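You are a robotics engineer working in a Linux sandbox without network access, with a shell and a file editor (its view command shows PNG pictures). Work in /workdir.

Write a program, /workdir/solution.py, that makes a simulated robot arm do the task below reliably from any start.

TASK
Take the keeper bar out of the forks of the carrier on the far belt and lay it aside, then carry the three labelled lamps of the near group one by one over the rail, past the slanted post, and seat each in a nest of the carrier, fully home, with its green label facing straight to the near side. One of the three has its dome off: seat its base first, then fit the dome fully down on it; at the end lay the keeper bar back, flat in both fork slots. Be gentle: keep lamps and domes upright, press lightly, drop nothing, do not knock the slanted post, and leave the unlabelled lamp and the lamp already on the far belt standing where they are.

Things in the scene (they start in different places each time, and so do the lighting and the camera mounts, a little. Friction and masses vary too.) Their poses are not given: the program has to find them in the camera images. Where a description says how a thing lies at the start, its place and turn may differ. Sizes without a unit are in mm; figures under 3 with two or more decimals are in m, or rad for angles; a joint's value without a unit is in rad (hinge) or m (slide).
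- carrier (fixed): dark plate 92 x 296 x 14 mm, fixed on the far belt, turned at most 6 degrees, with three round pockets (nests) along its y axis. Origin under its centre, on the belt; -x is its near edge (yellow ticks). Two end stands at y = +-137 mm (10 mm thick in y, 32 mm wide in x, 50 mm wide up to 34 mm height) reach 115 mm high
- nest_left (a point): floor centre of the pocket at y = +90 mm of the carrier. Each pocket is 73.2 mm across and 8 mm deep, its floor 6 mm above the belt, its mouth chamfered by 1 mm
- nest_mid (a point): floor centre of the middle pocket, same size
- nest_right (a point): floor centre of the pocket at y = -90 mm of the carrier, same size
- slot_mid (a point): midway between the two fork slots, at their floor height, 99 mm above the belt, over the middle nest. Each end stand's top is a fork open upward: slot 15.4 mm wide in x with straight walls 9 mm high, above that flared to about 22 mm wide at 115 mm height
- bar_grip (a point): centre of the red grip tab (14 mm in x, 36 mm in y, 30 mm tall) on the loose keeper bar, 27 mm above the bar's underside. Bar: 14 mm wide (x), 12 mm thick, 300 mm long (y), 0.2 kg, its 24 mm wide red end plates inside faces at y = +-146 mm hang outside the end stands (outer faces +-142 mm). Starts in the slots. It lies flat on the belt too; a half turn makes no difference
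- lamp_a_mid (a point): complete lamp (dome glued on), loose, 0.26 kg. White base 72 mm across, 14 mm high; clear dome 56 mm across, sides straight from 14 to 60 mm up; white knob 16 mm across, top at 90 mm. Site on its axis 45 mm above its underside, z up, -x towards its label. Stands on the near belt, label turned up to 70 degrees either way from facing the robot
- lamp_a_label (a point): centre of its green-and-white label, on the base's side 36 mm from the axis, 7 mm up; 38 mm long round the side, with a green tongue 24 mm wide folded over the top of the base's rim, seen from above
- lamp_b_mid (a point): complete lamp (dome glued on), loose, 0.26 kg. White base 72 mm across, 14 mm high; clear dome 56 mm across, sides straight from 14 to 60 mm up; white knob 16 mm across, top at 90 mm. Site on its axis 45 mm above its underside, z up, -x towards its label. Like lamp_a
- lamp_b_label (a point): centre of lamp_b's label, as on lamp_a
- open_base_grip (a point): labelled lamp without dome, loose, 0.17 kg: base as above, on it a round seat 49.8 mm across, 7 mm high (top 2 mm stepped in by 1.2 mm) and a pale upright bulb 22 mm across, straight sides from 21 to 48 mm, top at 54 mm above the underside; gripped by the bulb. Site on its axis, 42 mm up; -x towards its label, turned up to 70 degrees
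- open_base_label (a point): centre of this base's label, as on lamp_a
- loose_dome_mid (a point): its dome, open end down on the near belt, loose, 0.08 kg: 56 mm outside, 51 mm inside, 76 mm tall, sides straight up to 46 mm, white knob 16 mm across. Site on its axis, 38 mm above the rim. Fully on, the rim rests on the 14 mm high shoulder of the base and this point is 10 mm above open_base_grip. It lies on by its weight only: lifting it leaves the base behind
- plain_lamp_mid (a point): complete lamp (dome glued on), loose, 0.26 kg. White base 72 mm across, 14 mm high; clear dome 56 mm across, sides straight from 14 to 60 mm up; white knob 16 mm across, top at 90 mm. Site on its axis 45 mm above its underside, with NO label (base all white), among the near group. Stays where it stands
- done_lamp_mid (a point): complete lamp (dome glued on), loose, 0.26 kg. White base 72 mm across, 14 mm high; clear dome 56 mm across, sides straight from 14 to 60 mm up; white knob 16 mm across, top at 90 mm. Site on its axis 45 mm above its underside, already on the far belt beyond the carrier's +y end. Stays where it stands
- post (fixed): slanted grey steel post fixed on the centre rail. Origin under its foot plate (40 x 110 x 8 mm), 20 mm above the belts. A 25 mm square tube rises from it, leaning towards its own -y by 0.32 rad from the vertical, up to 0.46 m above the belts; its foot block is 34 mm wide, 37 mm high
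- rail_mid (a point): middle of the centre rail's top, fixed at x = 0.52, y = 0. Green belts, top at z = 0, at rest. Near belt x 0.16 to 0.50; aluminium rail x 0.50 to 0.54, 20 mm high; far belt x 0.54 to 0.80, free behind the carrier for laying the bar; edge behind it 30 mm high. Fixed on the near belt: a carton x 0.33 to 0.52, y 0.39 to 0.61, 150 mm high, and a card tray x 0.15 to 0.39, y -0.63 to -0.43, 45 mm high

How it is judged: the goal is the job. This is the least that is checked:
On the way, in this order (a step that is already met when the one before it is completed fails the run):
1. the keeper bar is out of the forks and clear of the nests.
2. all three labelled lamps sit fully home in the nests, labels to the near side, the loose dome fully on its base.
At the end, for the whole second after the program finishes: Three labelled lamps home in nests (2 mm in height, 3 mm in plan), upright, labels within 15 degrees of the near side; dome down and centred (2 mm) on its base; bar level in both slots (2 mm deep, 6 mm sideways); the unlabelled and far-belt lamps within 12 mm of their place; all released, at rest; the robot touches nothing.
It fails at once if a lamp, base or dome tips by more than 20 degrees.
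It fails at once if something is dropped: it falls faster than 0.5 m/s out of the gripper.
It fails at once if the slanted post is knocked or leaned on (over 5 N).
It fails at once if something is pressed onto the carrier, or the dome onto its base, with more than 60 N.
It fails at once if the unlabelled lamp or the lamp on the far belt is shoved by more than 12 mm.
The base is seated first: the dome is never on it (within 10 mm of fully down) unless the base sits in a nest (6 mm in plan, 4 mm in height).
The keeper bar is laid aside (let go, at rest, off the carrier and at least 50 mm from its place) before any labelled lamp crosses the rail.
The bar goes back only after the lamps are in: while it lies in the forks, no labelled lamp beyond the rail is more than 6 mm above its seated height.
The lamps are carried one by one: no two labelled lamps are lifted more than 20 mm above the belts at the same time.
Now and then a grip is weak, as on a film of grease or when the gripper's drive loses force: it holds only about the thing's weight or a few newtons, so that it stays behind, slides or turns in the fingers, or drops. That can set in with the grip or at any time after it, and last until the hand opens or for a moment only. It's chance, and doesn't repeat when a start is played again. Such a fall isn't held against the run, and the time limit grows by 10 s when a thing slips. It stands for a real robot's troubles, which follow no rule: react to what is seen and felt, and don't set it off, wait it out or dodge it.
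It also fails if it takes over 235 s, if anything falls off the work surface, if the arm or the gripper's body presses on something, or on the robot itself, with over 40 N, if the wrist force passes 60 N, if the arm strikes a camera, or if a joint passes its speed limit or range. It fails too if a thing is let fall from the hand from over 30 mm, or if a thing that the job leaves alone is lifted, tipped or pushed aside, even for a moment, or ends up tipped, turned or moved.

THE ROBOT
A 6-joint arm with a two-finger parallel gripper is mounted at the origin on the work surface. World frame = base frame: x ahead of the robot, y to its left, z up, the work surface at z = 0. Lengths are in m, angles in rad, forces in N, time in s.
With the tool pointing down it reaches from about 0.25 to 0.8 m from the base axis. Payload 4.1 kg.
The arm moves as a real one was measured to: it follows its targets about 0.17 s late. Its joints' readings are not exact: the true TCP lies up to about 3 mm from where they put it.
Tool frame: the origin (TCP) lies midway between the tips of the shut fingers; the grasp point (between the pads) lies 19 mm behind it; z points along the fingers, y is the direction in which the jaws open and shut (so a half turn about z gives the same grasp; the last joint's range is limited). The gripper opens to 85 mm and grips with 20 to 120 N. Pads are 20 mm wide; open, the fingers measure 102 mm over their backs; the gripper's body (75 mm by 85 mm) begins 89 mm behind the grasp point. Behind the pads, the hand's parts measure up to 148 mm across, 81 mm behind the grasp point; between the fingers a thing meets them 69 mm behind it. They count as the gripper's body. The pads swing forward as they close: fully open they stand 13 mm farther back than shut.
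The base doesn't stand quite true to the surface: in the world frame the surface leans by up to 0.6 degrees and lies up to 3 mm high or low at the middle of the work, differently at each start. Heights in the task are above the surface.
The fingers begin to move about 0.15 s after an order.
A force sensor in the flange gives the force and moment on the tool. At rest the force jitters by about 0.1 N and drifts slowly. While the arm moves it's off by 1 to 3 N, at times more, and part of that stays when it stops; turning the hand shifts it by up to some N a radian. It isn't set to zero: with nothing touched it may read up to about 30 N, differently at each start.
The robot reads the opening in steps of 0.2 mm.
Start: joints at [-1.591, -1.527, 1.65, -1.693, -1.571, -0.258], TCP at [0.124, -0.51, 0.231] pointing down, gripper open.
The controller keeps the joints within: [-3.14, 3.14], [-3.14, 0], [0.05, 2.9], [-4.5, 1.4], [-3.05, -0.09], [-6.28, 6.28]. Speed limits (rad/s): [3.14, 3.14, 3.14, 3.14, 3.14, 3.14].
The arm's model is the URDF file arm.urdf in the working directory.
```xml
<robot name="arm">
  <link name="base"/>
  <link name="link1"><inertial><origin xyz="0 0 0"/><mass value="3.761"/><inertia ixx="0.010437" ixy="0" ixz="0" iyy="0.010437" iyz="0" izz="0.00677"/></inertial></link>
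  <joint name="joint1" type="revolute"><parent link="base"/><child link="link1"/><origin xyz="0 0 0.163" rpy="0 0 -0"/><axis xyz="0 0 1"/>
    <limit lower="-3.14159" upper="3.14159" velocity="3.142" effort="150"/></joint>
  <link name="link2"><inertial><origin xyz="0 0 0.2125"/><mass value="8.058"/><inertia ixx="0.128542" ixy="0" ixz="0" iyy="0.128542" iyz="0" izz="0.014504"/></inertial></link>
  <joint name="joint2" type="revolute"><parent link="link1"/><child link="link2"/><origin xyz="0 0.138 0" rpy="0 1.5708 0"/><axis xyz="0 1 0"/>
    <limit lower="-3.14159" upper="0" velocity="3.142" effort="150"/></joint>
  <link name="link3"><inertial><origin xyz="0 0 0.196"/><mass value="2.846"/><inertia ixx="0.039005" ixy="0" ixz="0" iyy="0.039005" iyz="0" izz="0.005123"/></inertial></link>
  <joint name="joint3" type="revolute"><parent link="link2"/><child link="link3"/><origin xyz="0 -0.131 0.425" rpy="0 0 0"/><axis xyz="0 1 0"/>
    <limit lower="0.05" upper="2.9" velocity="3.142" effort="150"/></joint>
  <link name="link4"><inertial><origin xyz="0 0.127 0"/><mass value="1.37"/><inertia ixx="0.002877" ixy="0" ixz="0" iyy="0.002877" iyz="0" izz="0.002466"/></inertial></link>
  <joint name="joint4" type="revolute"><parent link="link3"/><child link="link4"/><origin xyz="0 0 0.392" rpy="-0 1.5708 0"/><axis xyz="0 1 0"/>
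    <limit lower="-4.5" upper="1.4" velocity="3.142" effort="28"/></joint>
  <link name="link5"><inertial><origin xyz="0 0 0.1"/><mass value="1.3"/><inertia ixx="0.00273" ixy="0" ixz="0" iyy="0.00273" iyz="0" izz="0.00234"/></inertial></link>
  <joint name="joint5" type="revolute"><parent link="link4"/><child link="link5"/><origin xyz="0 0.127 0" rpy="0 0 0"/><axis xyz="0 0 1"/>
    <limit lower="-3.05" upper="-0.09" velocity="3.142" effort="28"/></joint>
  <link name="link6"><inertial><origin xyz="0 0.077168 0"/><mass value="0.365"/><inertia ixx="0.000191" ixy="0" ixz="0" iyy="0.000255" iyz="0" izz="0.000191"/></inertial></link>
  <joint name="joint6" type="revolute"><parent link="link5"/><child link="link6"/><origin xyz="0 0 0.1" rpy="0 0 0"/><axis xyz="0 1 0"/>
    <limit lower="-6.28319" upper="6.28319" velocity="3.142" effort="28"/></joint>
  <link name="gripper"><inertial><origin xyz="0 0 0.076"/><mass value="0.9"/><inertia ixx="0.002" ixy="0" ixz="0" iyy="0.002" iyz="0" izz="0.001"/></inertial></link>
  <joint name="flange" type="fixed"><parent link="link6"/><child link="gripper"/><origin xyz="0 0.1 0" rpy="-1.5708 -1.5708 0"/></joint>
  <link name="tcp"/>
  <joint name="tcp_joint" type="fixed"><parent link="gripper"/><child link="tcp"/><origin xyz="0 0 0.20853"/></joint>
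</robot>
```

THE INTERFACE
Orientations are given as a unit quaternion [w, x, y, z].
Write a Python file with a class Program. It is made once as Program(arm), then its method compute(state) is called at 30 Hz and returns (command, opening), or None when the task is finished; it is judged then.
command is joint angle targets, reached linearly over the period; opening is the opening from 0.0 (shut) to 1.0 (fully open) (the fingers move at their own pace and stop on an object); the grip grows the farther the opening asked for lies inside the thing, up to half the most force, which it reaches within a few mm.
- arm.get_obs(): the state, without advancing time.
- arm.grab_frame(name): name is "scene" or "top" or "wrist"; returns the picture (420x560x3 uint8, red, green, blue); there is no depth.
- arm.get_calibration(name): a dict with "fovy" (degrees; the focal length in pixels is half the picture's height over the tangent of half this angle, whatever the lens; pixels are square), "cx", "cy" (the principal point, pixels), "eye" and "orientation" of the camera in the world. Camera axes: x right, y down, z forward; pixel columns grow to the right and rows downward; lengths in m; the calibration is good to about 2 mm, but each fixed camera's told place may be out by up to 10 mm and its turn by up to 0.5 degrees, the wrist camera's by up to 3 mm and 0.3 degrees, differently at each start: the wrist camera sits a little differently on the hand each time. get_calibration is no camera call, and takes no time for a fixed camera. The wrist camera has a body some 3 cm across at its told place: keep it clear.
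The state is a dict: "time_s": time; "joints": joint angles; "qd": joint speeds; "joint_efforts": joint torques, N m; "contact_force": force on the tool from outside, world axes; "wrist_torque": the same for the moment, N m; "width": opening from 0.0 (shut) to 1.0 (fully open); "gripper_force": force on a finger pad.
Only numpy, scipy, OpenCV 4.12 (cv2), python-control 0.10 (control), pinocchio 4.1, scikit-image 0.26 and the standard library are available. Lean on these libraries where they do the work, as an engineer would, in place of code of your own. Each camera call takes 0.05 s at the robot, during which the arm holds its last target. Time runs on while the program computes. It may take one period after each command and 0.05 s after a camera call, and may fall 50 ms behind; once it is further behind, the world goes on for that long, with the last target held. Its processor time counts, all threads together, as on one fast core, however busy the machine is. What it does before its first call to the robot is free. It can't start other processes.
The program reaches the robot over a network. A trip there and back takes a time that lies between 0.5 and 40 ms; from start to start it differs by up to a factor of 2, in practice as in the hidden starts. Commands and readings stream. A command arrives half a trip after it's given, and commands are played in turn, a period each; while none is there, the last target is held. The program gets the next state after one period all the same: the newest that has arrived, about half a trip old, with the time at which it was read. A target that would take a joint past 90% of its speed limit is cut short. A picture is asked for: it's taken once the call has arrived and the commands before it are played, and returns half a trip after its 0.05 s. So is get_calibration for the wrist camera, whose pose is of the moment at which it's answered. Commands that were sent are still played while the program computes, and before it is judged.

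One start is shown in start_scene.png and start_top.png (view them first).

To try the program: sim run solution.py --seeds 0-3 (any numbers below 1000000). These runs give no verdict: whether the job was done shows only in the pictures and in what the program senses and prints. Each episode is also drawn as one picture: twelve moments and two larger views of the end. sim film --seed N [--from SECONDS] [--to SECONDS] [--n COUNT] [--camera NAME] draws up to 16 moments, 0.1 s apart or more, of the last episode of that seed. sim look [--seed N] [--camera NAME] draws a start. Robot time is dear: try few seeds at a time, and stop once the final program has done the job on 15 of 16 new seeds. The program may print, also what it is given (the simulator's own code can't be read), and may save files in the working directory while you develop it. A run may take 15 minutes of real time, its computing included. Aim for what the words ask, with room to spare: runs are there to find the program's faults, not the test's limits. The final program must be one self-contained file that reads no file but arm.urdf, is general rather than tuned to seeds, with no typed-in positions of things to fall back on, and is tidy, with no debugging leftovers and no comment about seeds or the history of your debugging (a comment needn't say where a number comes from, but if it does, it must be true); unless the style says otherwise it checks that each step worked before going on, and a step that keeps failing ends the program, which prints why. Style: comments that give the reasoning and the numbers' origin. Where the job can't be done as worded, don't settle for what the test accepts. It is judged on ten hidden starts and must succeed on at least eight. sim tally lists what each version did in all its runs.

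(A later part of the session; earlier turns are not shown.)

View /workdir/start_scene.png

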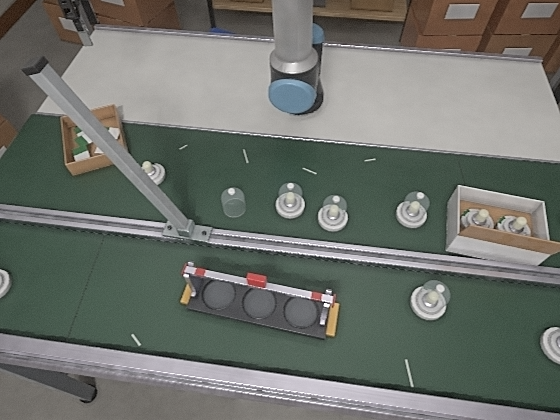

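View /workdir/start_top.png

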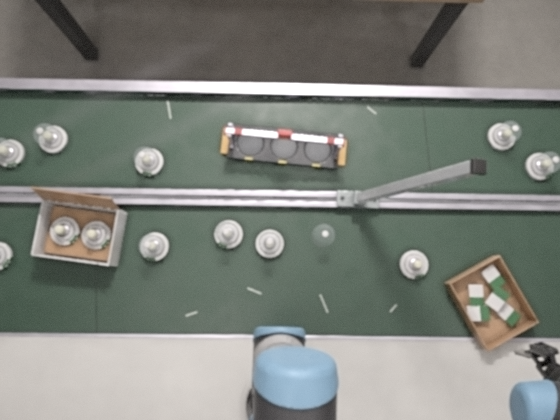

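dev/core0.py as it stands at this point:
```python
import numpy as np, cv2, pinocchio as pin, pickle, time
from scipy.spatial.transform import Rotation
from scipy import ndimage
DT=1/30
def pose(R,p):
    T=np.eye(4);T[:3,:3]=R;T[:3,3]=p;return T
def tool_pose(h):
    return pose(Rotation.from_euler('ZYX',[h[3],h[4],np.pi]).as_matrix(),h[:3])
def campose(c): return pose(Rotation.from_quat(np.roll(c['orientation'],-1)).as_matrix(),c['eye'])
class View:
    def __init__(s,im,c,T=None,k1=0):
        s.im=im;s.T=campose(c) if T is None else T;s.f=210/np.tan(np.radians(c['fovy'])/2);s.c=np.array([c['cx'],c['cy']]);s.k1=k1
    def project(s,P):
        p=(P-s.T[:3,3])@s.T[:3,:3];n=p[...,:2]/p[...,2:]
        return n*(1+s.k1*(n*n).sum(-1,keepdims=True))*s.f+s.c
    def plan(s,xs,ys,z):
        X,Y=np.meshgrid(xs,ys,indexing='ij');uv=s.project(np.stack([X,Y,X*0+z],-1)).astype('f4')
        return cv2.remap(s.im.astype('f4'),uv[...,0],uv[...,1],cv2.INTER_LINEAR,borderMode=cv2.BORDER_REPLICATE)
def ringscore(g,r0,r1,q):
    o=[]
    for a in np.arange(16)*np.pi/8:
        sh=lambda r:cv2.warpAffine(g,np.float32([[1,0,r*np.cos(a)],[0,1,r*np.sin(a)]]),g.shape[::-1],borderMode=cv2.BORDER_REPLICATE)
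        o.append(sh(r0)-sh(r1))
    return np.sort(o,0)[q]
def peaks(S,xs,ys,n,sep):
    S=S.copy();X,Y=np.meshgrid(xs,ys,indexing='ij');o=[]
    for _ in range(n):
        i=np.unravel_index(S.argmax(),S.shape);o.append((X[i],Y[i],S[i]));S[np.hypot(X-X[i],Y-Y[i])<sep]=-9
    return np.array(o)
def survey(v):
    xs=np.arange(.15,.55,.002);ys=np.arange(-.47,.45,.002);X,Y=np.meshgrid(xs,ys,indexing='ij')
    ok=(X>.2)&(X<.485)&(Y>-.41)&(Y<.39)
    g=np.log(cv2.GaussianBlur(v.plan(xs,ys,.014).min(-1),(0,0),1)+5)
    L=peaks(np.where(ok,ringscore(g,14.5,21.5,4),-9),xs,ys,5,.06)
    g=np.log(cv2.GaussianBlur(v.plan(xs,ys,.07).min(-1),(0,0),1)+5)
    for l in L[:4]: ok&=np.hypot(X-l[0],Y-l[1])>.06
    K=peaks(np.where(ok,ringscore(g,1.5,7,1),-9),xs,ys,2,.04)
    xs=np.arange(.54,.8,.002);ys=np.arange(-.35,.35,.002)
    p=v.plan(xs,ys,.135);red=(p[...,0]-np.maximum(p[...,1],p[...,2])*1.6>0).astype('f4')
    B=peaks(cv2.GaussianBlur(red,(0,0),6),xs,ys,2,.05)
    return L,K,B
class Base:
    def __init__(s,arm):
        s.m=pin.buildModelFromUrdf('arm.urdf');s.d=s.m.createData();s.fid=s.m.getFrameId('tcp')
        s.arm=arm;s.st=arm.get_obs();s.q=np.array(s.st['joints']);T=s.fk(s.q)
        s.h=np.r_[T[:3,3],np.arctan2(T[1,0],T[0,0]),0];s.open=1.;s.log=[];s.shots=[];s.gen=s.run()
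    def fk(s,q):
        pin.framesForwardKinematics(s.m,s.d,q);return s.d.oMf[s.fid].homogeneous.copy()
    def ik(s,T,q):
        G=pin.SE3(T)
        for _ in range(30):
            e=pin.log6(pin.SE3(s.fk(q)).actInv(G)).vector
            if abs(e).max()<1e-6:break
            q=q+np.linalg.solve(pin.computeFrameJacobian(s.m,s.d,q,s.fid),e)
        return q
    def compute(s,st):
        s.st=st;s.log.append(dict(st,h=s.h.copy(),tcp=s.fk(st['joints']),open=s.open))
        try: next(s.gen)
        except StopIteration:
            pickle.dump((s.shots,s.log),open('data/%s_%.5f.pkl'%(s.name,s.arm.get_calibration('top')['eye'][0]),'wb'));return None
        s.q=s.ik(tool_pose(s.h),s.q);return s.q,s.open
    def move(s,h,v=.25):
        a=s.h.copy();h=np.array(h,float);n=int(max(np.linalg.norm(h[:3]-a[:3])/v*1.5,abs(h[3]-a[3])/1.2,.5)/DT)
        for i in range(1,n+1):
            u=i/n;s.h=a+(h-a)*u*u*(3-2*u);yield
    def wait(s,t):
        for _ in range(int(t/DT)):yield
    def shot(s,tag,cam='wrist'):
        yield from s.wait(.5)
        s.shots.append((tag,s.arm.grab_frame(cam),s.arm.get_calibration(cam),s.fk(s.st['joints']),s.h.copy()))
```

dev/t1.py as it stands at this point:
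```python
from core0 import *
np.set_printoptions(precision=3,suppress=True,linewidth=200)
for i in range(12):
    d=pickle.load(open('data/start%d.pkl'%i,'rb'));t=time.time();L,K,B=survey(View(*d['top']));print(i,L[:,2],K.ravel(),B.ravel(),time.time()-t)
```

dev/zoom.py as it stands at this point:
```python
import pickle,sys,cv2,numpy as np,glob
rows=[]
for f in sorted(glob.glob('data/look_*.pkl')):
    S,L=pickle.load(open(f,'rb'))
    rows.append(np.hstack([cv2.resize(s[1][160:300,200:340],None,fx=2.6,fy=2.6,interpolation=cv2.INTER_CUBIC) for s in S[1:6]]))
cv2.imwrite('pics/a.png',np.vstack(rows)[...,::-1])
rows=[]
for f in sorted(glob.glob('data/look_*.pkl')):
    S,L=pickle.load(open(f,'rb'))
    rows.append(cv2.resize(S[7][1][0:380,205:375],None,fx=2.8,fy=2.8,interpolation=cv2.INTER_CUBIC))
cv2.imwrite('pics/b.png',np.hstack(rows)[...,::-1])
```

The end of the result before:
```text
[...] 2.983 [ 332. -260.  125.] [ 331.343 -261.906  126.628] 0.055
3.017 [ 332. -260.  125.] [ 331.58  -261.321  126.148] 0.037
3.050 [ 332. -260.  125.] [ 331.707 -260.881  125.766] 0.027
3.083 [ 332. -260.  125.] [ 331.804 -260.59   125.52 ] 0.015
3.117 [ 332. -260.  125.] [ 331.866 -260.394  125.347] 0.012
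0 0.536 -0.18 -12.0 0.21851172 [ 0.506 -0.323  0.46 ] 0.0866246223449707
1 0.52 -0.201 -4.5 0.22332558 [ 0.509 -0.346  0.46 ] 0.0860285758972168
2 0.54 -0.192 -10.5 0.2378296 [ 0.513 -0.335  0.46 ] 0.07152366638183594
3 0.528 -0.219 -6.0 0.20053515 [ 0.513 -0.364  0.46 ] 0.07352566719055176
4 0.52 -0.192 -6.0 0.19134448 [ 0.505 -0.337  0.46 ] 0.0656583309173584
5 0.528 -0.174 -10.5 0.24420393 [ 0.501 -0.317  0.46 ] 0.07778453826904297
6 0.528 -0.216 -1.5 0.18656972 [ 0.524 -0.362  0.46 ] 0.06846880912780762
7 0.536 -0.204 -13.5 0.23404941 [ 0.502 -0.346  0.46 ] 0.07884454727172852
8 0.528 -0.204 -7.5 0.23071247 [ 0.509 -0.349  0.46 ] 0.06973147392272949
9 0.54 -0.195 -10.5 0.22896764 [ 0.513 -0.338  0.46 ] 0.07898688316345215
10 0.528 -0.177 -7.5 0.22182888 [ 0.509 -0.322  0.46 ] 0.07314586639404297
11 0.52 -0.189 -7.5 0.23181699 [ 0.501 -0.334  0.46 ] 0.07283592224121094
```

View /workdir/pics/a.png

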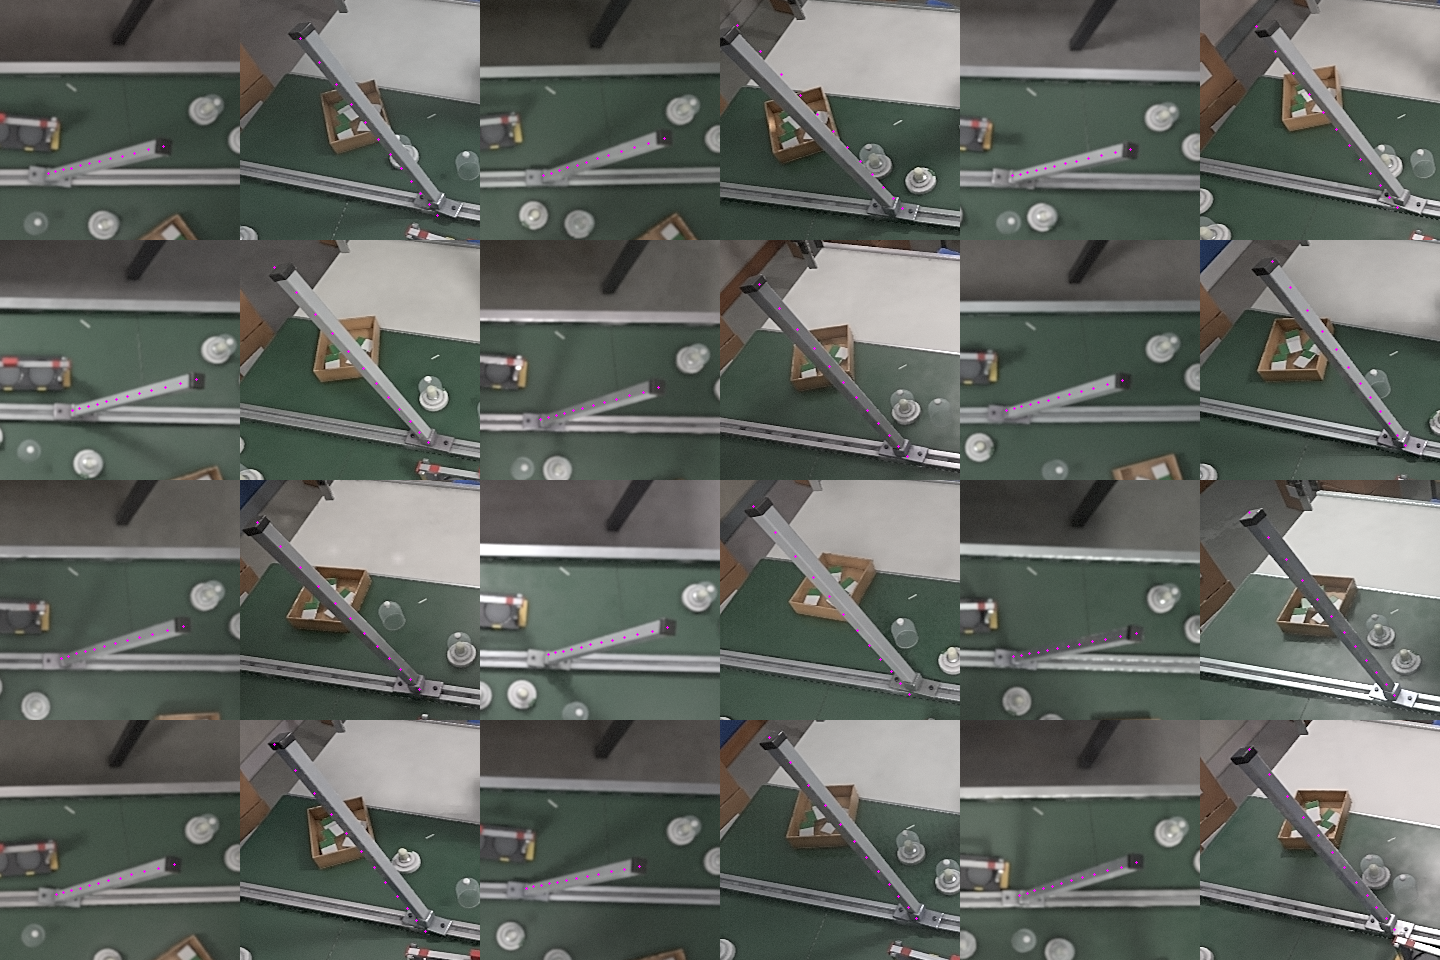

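```bash
cd /workdir; cat > dev/p1_geom.py <<'E'
"""Seat three labelled lamps in a carrier, fit the loose dome and put the keeper bar back.

The fits leave 0.6 mm of play, while the cameras and the arm are several mm out. So the
top camera only says where to look. The wrist camera measures everything by fitting
known outlines to edges, after its mount has been calibrated on the carrier; a thing in
the hand is measured again, and the last millimetres are felt with the force sensor.

Units are m, rad, N and s. Sizes come from the task's description unless marked
"measured". A thing's pose is (x, y, z, lean about x, lean about y, yaw) of the centre of
its underside. The hand's pose is (x, y, z, yaw, pitch) of the TCP: yaw is the bearing of
the camera's side of the hand, and pitch leans the hand towards that side.
"""
from dataclasses import dataclass
from itertools import permutations, product

import cv2
import numpy as np
import pinocchio as pin
from scipy import ndimage
from scipy.optimize import least_squares
from scipy.spatial.transform import Rotation
from skimage.graph import route_through_array

PERIOD = 1 / 30
EX, EY, EZ = np.eye(3)
UP = np.array([0, 0, 1.0, 0, 0])    # added to a hand pose

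FULL_GAP = 0.085
PAD_BEHIND_TCP = 0.019
RAIL_X = 0.52
NEST_Y = {"left": 0.09, "middle": 0.0, "right": -0.09}
NEST_FLOOR = 0.006
PLATE_TOP = 0.014
SHOULDER = 0.014                    # where the dome's rim rests on a base
SLOT_FLOOR = 0.099
POST_LEAN = 0.32
# Centres of the carrier's yellow ticks; x measured against the nest floors.
TICKS = np.array([[-0.0435, y, PLATE_TOP] for y in NEST_Y.values()])


class Trouble(Exception):
    """A step did not work; it may be tried again."""


class Slip(Trouble):
    """The thing has moved in the fingers or has left them."""


class GiveUp(Exception):
    """The job cannot go on."""


# ---------------------------------------------------------------------------- geometry

def transform(rotation, origin):
    matrix = np.eye(4)
    matrix[:3, :3], matrix[:3, 3] = rotation, origin
    return matrix


def apply(matrix, points):
    return points @ matrix[:3, :3].T + matrix[:3, 3]


def frame_of(pose):
    return transform(pin.exp3(np.array([pose[3], pose[4], 0.0])) @ pin.exp3(pose[5] * EZ), pose[:3])


def pose_of(matrix):
    lean = np.cross(EZ, matrix[:3, 2])
    return np.r_[matrix[:3, 3], lean[:2], np.arctan2(matrix[1, 0], matrix[0, 0])]


def upright(x, y, z=0.0, yaw=0.0):
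    return np.array([x, y, z, 0.0, 0.0, yaw])


def hand_rotation(hand):
    """Rotation matrix of one hand pose, or of each in an array of them."""
    yaw, pitch = hand[..., 3], hand[..., 4]
    return Rotation.from_euler("ZYX", np.stack([yaw, pitch, np.full_like(yaw, np.pi)], -1)).as_matrix()


def hand_frame(hand):
    return transform(hand_rotation(hand), hand[:3])


def at_height(hand, z):
    return np.r_[hand[:2], z, hand[3:]]


def bearing(angle):
    return np.stack([np.cos(angle), np.sin(angle), np.zeros_like(angle)], -1)


def spokes(count):
    return bearing(np.arange(count) * 2 * np.pi / count)


def wrap(angle):
    return (angle + np.pi) % (2 * np.pi) - np.pi


def grid(*axes):
    return np.stack(np.meshgrid(*axes, indexing="ij"), -1).reshape(-1, len(axes))


def pad_retreat(gap):
    """The pads swing on an arc: a parabola through the 13 mm given for a fully open hand."""
    return 0.013 * (gap / FULL_GAP) ** 2


class Kinematics:
    def __init__(self):
        self.model = pin.buildModelFromUrdf("arm.urdf")
        self.data = self.model.createData()
        self.tcp = self.model.getFrameId("tcp")

    def forward(self, joints):
        pin.framesForwardKinematics(self.model, self.data, np.asarray(joints))
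        return self.data.oMf[self.tcp].homogeneous.copy()

    def inverse(self, target, joints):
        """Newton steps from nearby joints, which keeps the arm in its configuration."""
        for _ in range(10):
            error = pin.log6(pin.SE3(self.forward(joints)).actInv(pin.SE3(target))).vector
            if np.abs(error).max() < 1e-6:
                break
            jacobian = pin.computeFrameJacobian(self.model, self.data, joints, self.tcp)
            joints = joints + np.linalg.solve(jacobian, error)
        return joints


E
cat > dev/p2_vision.py <<'E'
# ------------------------------------------------------------------------------ vision

class Camera:
    """A pinhole camera. `told` is its pose on its holder, `error` what calibration adds."""

    def __init__(self, calibration, holder):
        rotation = Rotation.from_quat(np.roll(calibration["orientation"], -1)).as_matrix()
        self.told = np.linalg.inv(holder) @ transform(rotation, calibration["eye"])
        self.error = np.zeros(6)
        self.focal = 420 / 2 / np.tan(np.radians(calibration["fovy"]) / 2)
        self.centre = np.array([calibration["cx"], calibration["cy"]])


class View:
    """One picture, split into the channels that the things stand out in."""

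    def __init__(self, picture, camera, holder):
        self.camera, self.holder = camera, holder
        picture = picture.astype(np.float32)
        red, green, blue = cv2.split(picture)
        self.channels = {
            "grey": cv2.cvtColor(picture, cv2.COLOR_RGB2GRAY),
            "red": np.maximum(red - green, 0),
            "green": (green - (red + blue) / 2) / (green + 5),
            "yellow": np.minimum(red, green) - blue,
        }

    @property
    def frame(self):
        return self.holder @ self.camera.told @ frame_of(self.camera.error)

    def eye_from(self, pose):
        """The camera's place in the frame of a thing."""
        return apply(np.linalg.inv(frame_of(pose)), self.frame[:3, 3])

    def project(self, points):
        frame = self.frame
        local = (points - frame[:3, 3]) @ frame[:3, :3]
        return local[..., :2] / local[..., 2:] * self.camera.focal + self.camera.centre

    def read(self, channel, pixels):
        """Channel values at an (m, n, 2) array of pixels."""
        return cv2.remap(self.channels[channel], pixels.astype(np.float32), None,
                         cv2.INTER_LINEAR, borderMode=cv2.BORDER_REPLICATE)

    def sample(self, channel, points):
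        return self.read(channel, self.project(points))


def clear_of_fingers(pixels):
    """Which wrist pixels show the scene, not the open hand (measured, with 10 px to spare)."""
    across, row = np.abs(pixels[..., 0] - 280), pixels[..., 1]
    return (row > 8) & ((row < 235) & (across < 272) | (row < 355) & (across < 72))


# An outline gives, for a camera at `eye` in the thing's frame, points on the thing's
# edges and the directions in which the picture gets darker there.

def circle(radius, centre, count):
    return centre + radius * spokes(count), spokes(count)


def joined(*outlines):
    return tuple(np.vstack(part) for part in zip(*outlines))


def base_outline(eye):
    """The white top of a base; its side is in shade. Radius measured."""
    return circle(0.0356, 0.0135 * EZ, 72)


def rounded_outline(eye, radius, rise, z, count):
    """Silhouette of an ellipsoid about the axis: that of a sphere, scaled."""
    scale = np.array([radius, radius, rise])
    towards = (eye - z * EZ) / scale
    distance = np.linalg.norm(towards)
    ring = Rotation.align_vectors(towards, EZ)[0].apply(spokes(count))
    points = (towards / distance ** 2 + ring * np.sqrt(1 - distance ** -2)) * scale
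    outward = ring * scale
    return points + z * EZ, outward / np.linalg.norm(outward, axis=1, keepdims=True)


def dome_top_outline(eye, rim=0.0):
    """The knob and the far side of the dome's curved top (shapes measured)."""
    points, outward = rounded_outline(eye, 0.028, DOME_RISE, rim + 0.046, 64)
    curved = points[:, 2] >= rim + 0.046
    return joined((points[curved], outward[curved]), rounded_outline(eye, KNOB[0], KNOB[1], rim + KNOB[2], 24))

DOME_RISE=0.022
KNOB=(0.008,0.004,0.073)

def dome_outline(eye):
    return joined(dome_top_outline(eye), circle(0.028, 0 * EZ, 48))


def lamp_outline(eye):
    return joined(base_outline(eye), dome_top_outline(eye, SHOULDER))


def nests_outline(eye):
    """The pale disc on each nest's floor. Radius measured."""
    return joined(*(circle(0.0336, np.array([0, y, NEST_FLOOR]), 48) for y in NEST_Y.values()))


def bar_outline(eye):
    """The red tab and the two red bands (measured) on the bar's top.

    Where a red side face is in view, the red ends at its foot and reflects in the
    metal; such edges are left out.
    """
    parts = []
    along = np.linspace(-0.6, 0.6, 6)[:, None]
    for centre, half in (([0, 0, 0.042], [0.007, 0.018, 0]),
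                         ([0, 0.112, 0.012], [0.007, 0.010, 0]),
                         ([0, -0.112, 0.012], [0.007, 0.010, 0])):
        for outward, tangent in ((EX, EY), (-EX, EY), (EY, EX), (-EY, EX)):
            middle = centre + outward * half
            painted = centre[1] != 0 and outward[1] != 0
            if painted or (eye - middle) @ outward < 0.01 * eye[2]:
                parts.append((middle + along * tangent * half, np.tile(outward, (len(along), 1))))
    return joined(*parts)


def outline_scores(view, outline, channel, pose, places, step):
    """For each (x, y) in `places`, the share of the outline across which the picture darkens.

    The contrast saturates at about 10 %, so that a faint but complete outline beats a
    strong but partial one, in any light.
    """
    points, outward = outline(view.eye_from(np.r_[places.mean(0), pose[2:]]))
    frame = frame_of(np.r_[0, 0, pose[2:]])
    shifts = np.c_[places, np.zeros(len(places))][:, None]
    inner, outer = (view.sample(channel, apply(frame, points + side * step * outward) + shifts)
                    for side in (-1, 1))
    return np.tanh(np.log((inner + 20) / (outer + 20)) / 0.1).mean(1)


def search(view, outline, channel, pose, radius, turns=(0.0,)):
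    """The best match within `radius` of a pose, to 2 mm, among some turns."""
    steps = np.arange(-radius, radius + 0.001, 0.002)
    places = pose[:2] + grid(steps, steps)
    scores = np.array([outline_scores(view, outline, channel, np.r_[pose[:5], pose[5] + turn], places, 0.002)
                       for turn in turns])
    turn, place = np.unravel_index(scores.argmax(), scores.shape)
    return np.r_[places[place], pose[2:5], pose[5] + turns[turn]]


@dataclass
class Matches:
    """Points of a thing, the pixels they were seen at, and the directions that count."""
    view: View
    points: np.ndarray
    pixels: np.ndarray
    normals: np.ndarray
    sought: int

    def misses(self, frame):
        return ((self.view.project(apply(frame, self.points)) - self.pixels) * self.normals).sum(1)


def match_edges(view, outline, channel, pose, reach):
    """The steepest darkening within `reach` pixels of each point of the outline."""
    points, outward = outline(view.eye_from(pose))
    pixels = view.project(apply(frame_of(pose), points))
    normals = view.project(apply(frame_of(pose), points + 0.001 * outward)) - pixels
    normals /= np.linalg.norm(normals, axis=1, keepdims=True)
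    offsets = np.arange(-reach - 1, reach + 1.1, 0.2)
    profiles = view.read(channel, pixels[:, None] + offsets[:, None] * normals[:, None])
    slopes = -ndimage.gaussian_filter1d(profiles, 3, order=1, mode="nearest")[:, 5:-5] / 0.2
    best = slopes.argmax(1)
    pixels += offsets[5:-5][best, None] * normals
    # Slopes under 2 levels a pixel are taken for noise.
    found = (slopes.max(1) > 2) & (best > 0) & (best < slopes.shape[1] - 1)
    visible = clear_of_fingers(pixels)
    keep = found & visible
    return Matches(view, points[keep], pixels[keep], normals[keep], visible.sum())


def match_ticks(view, pose, reach):
    """Centres of the yellow blobs of a tick's size (20 x 5 mm, measured) near the ticks."""
    yellow = view.channels["yellow"]
    mask = yellow > np.maximum(20, 0.15 * view.channels["grey"])
    _, labels, stats, centres = cv2.connectedComponentsWithStats(mask.astype(np.uint8))
    points, pixels = [], []
    for tick in TICKS:
        place = apply(frame_of(pose), tick)
        scale = view.camera.focal / np.linalg.norm(place - view.frame[:3, 3])
        size = stats[:, cv2.CC_STAT_AREA] / (0.020 * 0.005 * scale ** 2)
        away = np.linalg.norm(centres - view.project(place), axis=1) / scale
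        away[(size < 0.5) | (size > 2)] = np.inf
        blob = away.argmin()
        ends = view.project(place + 0.012 * np.array([EY, -EY])) - view.project(place) + centres[blob]
        if away[blob] < reach and clear_of_fingers(ends).all():
            near = cv2.dilate((labels == blob).astype(np.uint8), np.ones((5, 5)))
            moments = cv2.moments(np.maximum(yellow - 10, 0) * near)
            points += [tick, tick]
            pixels += 2 * [[moments["m10"] / moments["m00"], moments["m01"] / moments["m00"]]]
    # A centre averages a whole blob's edge: each of its coordinates counts as 8 edge points.
    normals = np.tile(np.eye(2), (len(points) // 2 * 8, 1))
    return Matches(view, np.reshape(points * 8, (-1, 3)), np.reshape(pixels * 8, (-1, 2)), normals, len(normals))


def adjust(pose, prior, spread, matches, outlier, camera=None):
    """Robust least squares for a pose and, if a camera is given, for its mount too.

    Misses beyond `outlier` pixels lose weight (Cauchy); the priors, scaled to a noise of
    half a pixel, do not. Returns the pose and the share of the sought points it explains.
    """
    start = pose
    if camera:
        start, prior = np.r_[pose, camera.error], np.r_[prior, np.zeros(6)]
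        spread = np.r_[spread, [0.002] * 3, np.radians([0.3, 0.3, 0.5])]

    def misses(values):
        if camera:
            camera.error = values[6:]
        frame = frame_of(values)
        return np.concatenate([match.misses(frame) for match in matches])

    def residuals(scaled):
        miss = misses(prior + scaled * spread) / outlier
        return np.r_[np.sign(miss) * np.sqrt(np.log1p(miss ** 2)) * outlier, 0.5 * scaled]

    best = prior + spread * least_squares(residuals, (start - prior) / spread, ftol=1e-4, max_nfev=20).x
    explained = np.sum(np.abs(misses(best)) < 1)
    return best[:6], explained / max(20, sum(match.sought for match in matches))


def fit(views, outline, channel, pose, spread):
    """Pull a pose onto the edges in some views, with a narrowing search."""
    prior = pose
    for reach in (5, 3, 2):
        matches = [match_edges(view, outline, channel, pose, reach) for view in views]
        pose, quality = adjust(pose, prior, spread, matches, reach / 5)
    return pose, quality


def fit_carrier(views, pose, camera):
    """The carrier's pose and the camera's mount, from views with the hand turned three ways."""
    prior, spread = upright(*pose[:2]), np.r_[0.02, 0.02, 0.004, 0.004, 0.004, 0.1]
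    ticks = [match_ticks(view, pose, 0.035) for view in views]
    pose, _ = adjust(pose, prior, spread, ticks, 10, camera)
    ticks = [match_ticks(view, pose, 0.005) for view in views]
    for reach in (2.5, 1.5):
        edges = [match_edges(view, nests_outline, "grey", pose, reach) for view in views]
        pose, quality = adjust(pose, prior, spread, ticks + edges, 0.4, camera)
    return pose, quality


def read_label(view, pose):
    """The base's yaw, and how fully its tongue shows (1 for all green, 0 for no label).

    The tongue, 24 mm wide on the 32 mm circle of the base's rim, spans 43 degrees.
    """
    rings = np.array([0.0305, 0.032, 0.0335])[:, None, None] * spokes(360) + SHOULDER * EZ
    green = view.sample("green", apply(frame_of(np.r_[pose[:5], 0]), rings)).mean(0)
    # Saturating early gives the part that is veiled by the dome its full weight.
    green = np.clip((green - np.median(green) - 0.03) / 0.06, 0, 1)
    cover = ndimage.uniform_filter1d(green, 43, mode="wrap")
    middle = ndimage.gaussian_filter1d(cover, 6, mode="wrap").argmax()
    return wrap(np.radians(middle) - np.pi), cover.max()


def best_places(view, outline, channel, places, count, step):
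    """The `count` best matches in the top view that lie at least a lamp's width apart."""
    # In strips, as the outline changes with the direction it is seen from.
    places = places[np.argsort(places[:, 1])]
    scores = np.concatenate([outline_scores(view, outline, channel, upright(0, 0), strip, step)
                             for strip in np.array_split(places, 4)])
    found = []
    for _ in range(count):
        found.append(places[scores.argmax()])
        scores[np.linalg.norm(places - found[-1], axis=1) < 0.07] = -1
    return found


def find_tab(view):
    """Where the top view is reddest over the far belt, at the height of the bar's tab."""
    xs, ys = np.arange(0.54, 0.80, 0.002), np.arange(-0.3, 0.3, 0.002)
    places = grid(xs, ys, [SLOT_FLOOR + 0.035]).reshape(len(xs), len(ys), 3)
    red = view.sample("red", places) - np.maximum(view.sample("yellow", places), 0)
    return places.reshape(-1, 3)[ndimage.gaussian_filter(red, 6).argmax(), :2]


def find_post_top(view):
    """The post's upper end, from the grey stripe that its tube draws over the green belt."""
    x, y, yaw = grid(RAIL_X + np.arange(-0.02, 0.021, 0.004), np.arange(-0.36, 0.0, 0.003),
                     np.radians(np.arange(-24, 25, 2))).T
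    lean = np.tan(POST_LEAN) * bearing(yaw - np.pi / 2) + EZ
    # The lowest part is left out: it is seen against the rail.
    axis = np.c_[x, y, np.full_like(x, 0.02)][:, None] + lean[:, None] * np.linspace(0.16, 0.44, 8)[:, None]
    end = axis[:, -1:] + 0.005 * np.array([-EX, EX])

    def edge(points, outward):
        inner, outer = (np.vstack([view.sample("green", part + away * outward)
                                   for part in np.array_split(points, 4)]) for away in (0.008, 0.018))
        return (outer - inner).mean(1)

    return axis[(edge(axis, EX) + edge(axis, -EX) + edge(end, -EY)).argmax(), -1]


E
cat > dev/t3.py <<'E'
exec(open('dev/p1_geom.py').read()+open('dev/p2_vision.py').read())
import pickle,time,glob
np.set_printoptions(precision=3,suppress=True,linewidth=200)
def top(im,c):
    v=View(im,Camera(c,np.eye(4)),np.eye(4));t=time.time()
    pl=grid(np.arange(.2,.49,.004),np.arange(-.42,.39,.004))
    L=best_places(v,base_outline,'grey',pl,4,.006)
    for l in L: pl=pl[np.linalg.norm(pl-l,axis=1)>.06]
    D=best_places(v,dome_outline,'grey',pl,2,.005)
    print([outline_scores(v,base_outline,'grey',upright(0,0),l[None],.006)[0].round(2) for l in L].__repr__().replace('np.float32',''),D,np.array([outline_scores(v,dome_outline,'grey',upright(0,0),l[None],.005)[0] for l in D]),find_tab(v),find_post_top(v),round(time.time()-t,2))
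    return L,D[0],find_tab(v)
for i in range(12): top(*pickle.load(open('data/start%d.pkl'%i,'rb'))['top'])
rows=[]
for f in sorted(glob.glob('data/look_*.pkl')):
    S,_=pickle.load(open(f,'rb'));L,D,B=top(*S[0][1:3])
    cam=Camera(S[1][2],S[1][3]);V=[View(s[1],cam,s[3]) for s in S[1:]]
    for v,s in zip(V,S[1:]):v.im=s[1]
    t=time.time();c,q=fit_carrier([V[6],V[9],V[10]],upright(*B),cam);print('carrier',c*1e3,q,cam.error*1e3,time.time()-t)
    row=[]
    for k,l in enumerate(L+[D]):
        o=base_outline if k<4 else dome_outline
        v=min(V[:5],key=lambda v:np.linalg.norm(v.project(np.r_[l,0])-cam.centre));t=time.time()
        p=search(v,o,'grey',upright(*l),.026);p,q=fit([v],o,'grey',p,np.r_[.01,.01,.004,1e-3,1e-3,1e-6]);print('  ',p[:3]*1e3,round(q,2),np.array(read_label(v,p)),round(time.time()-t,3))
        im=cv2.resize(v.im,None,fx=3,fy=3,interpolation=cv2.INTER_CUBIC);uv=v.project(apply(frame_of(p),(lamp_outline if k<4 else o)(v.eye_from(p))[0]))
        for u in uv: cv2.circle(im,tuple(np.round(u*3+1).astype(int)),1,(255,0,255),-1)
        a,b=(uv.mean(0)*3).astype(int);row.append(im[b-190:b+170,a-180:a+180])
    rows.append(np.hstack(row))
cv2.imwrite('pics/a.png',np.vstack(rows)[...,::-1])
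E
export OMP_NUM_THREADS=1 OPENBLAS_NUM_THREADS=1; python3 dev/t3.py
```

View /workdir/pics/a.png

```text
[(1.0), (1.0), (1.0), (1.0)] [array([ 0.408, -0.148]), array([0.468, 0.344])] [0.92  0.514] [ 0.654 -0.044] [ 0.505 -0.324  0.46 ] 0.25
[(1.0), (1.0), (1.0), (1.0)] [array([0.452, 0.06 ]), array([0.444, 0.364])] [0.941 0.413] [0.636 0.018] [ 0.508 -0.348  0.46 ] 0.23
[(1.0), (1.0), (1.0), (1.0)] [array([ 0.416, -0.184]), array([0.452, 0.328])] [0.937 0.453] [0.664 0.03 ] [ 0.51  -0.335  0.46 ] 0.25
[(1.0), (1.0), (1.0), (1.0)] [array([ 0.42 , -0.108]), array([0.46 , 0.344])] [0.935 0.527] [ 0.626 -0.048] [ 0.512 -0.363  0.46 ] 0.24
[(1.0), (1.0), (1.0), (1.0)] [array([ 0.392, -0.144]), array([ 0.448, -0.192])] [0.962 0.456] [0.66 0.01] [ 0.504 -0.336  0.46 ] 0.24
[(1.0), (1.0), (1.0), (1.0)] [array([ 0.368, -0.296]), array([0.46 , 0.332])] [0.93  0.507] [0.654 0.012] [ 0.502 -0.32   0.46 ] 0.25
[(1.0), (1.0), (1.0), (1.0)] [array([ 0.324, -0.364]), array([ 0.248, -0.12 ])] [0.841 0.332] [ 0.642 -0.016] [ 0.524 -0.362  0.46 ] 0.24
[(1.0), (1.0), (1.0), (1.0)] [array([ 0.384, -0.276]), array([ 0.428, -0.216])] [0.888 0.425] [0.656 0.02 ] [ 0.501 -0.345  0.46 ] 0.24
[(1.0), (1.0), (1.0), (1.0)] [array([0.408, 0.18 ]), array([ 0.252, -0.388])] [0.973 0.423] [0.632 0.006] [ 0.508 -0.348  0.46 ] 0.23
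[(1.0), (1.0), (1.0), (1.0)] [array([ 0.432, -0.132]), array([0.468, 0.344])] [0.926 0.506] [ 0.638 -0.034] [ 0.515 -0.339  0.46 ] 0.24
[(1.0), (1.0), (1.0), (1.0)] [array([0.32 , 0.312]), array([ 0.236, -0.276])] [0.818 0.373] [ 0.654 -0.034] [ 0.507 -0.321  0.46 ] 0.24
[(1.0), (1.0), (1.0), (1.0)] [array([ 0.4, -0.2]), array([ 0.24 , -0.116])] [0.972 0.326] [0.59  0.008] [ 0.504 -0.333  0.46 ] 0.25
[(1.0), (1.0), (1.0), (1.0)] [array([ 0.4, -0.2]), array([ 0.236, -0.116])] [0.973 0.351] [0.59  0.008] [ 0.5   -0.333  0.46 ] 0.24
carrier [599.986   6.393  -3.122   1.138  -2.177 -97.482] 0.7377049180327869 [-0.605 -2.58  -1.4    0.931 -2.987 -5.455] 0.04393291473388672
   [420.193 157.03   -1.764] 0.93 [-0.035  0.989] 0.012
   [399.406 -33.389  -3.72 ] 0.9 [-3.142  0.   ] 0.011
   [321.256 321.951  -3.614] 0.85 [0.628 1.   ] 0.015
   [ 378.21  -287.641   -2.346] 0.89 [0.122 1.   ] 0.012
   [ 408.223 -193.516   -5.143] 0.76 [-3.142  0.   ] 0.016
[(1.0), (1.0), (1.0), (1.0)] [array([ 0.432, -0.132]), array([0.468, 0.344])] [0.932 0.495] [ 0.638 -0.034] [ 0.515 -0.339  0.46 ] 0.24
carrier [626.37  -38.136  -0.802   5.217   1.919  51.914] 0.7 [-1.463 -0.986 -0.434 -3.046  0.575 -3.441] 0.043647050857543945
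   [431.11  148.406  -2.092] 0.94 [-3.142  0.   ] 0.011
   [450.815  45.557   0.163] 0.93 [1.309 1.   ] 0.012
   [ 346.01  -324.955    2.593] 0.93 [0.14 1.  ] 0.011
   [328.165 328.757  -2.4  ] 0.82 [0.716 0.973] 0.011
   [ 420.378 -130.823   -1.756] 0.64 [1.414 0.001] 0.016
[(1.0), (1.0), (1.0), (1.0)] [array([0.408, 0.18 ]), array([ 0.248, -0.388])] [0.973 0.424] [0.632 0.006] [ 0.508 -0.348  0.46 ] 0.21
carrier [628.604  14.362  -0.19    2.286  -1.568  50.524] 0.7210626185958254 [ 0.568 -2.058 -0.526 -1.599 -0.079 -3.49 ] 0.04390740394592285
   [428.219  16.24    3.815] 0.94 [0.419 1.   ] 0.012
   [312.946 327.336   5.644] 0.72 [-0.367  0.85 ] 0.013
   [ 343.389 -298.612    0.624] 0.92 [-3.142  0.   ] 0.012
   [ 409.977 -208.901    4.043] 0.94 [-0.419  1.   ] 0.013
   [402.049 181.     -2.59 ] 0.76 [-3.142  0.   ] 0.015
[(1.0), (1.0), (1.0), (1.0)] [array([0.32 , 0.312]), array([ 0.24 , -0.276])] [0.815 0.411] [ 0.654 -0.034] [ 0.507 -0.321  0.46 ] 0.21
carrier [653.9   -30.829  -1.58    5.719   2.2   -71.323] 0.7418738049713193 [ 1.485 -2.793 -1.054 -1.62   2.931 -4.365] 0.0423426628112793
   [ 399.884 -138.336    0.794] 0.92 [1.082 1.   ] 0.012
   [ 333.342 -262.077    0.135] 0.88 [0.908 1.   ] 0.013
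   [379.666 175.17    0.177] 1.0 [-3.142  0.   ] 0.012
   [442.461  -5.69    1.914] 0.93 [0.244 1.   ] 0.012
   [318.215 307.2    -1.343] 0.65 [-3.142  0.   ] 0.016
```

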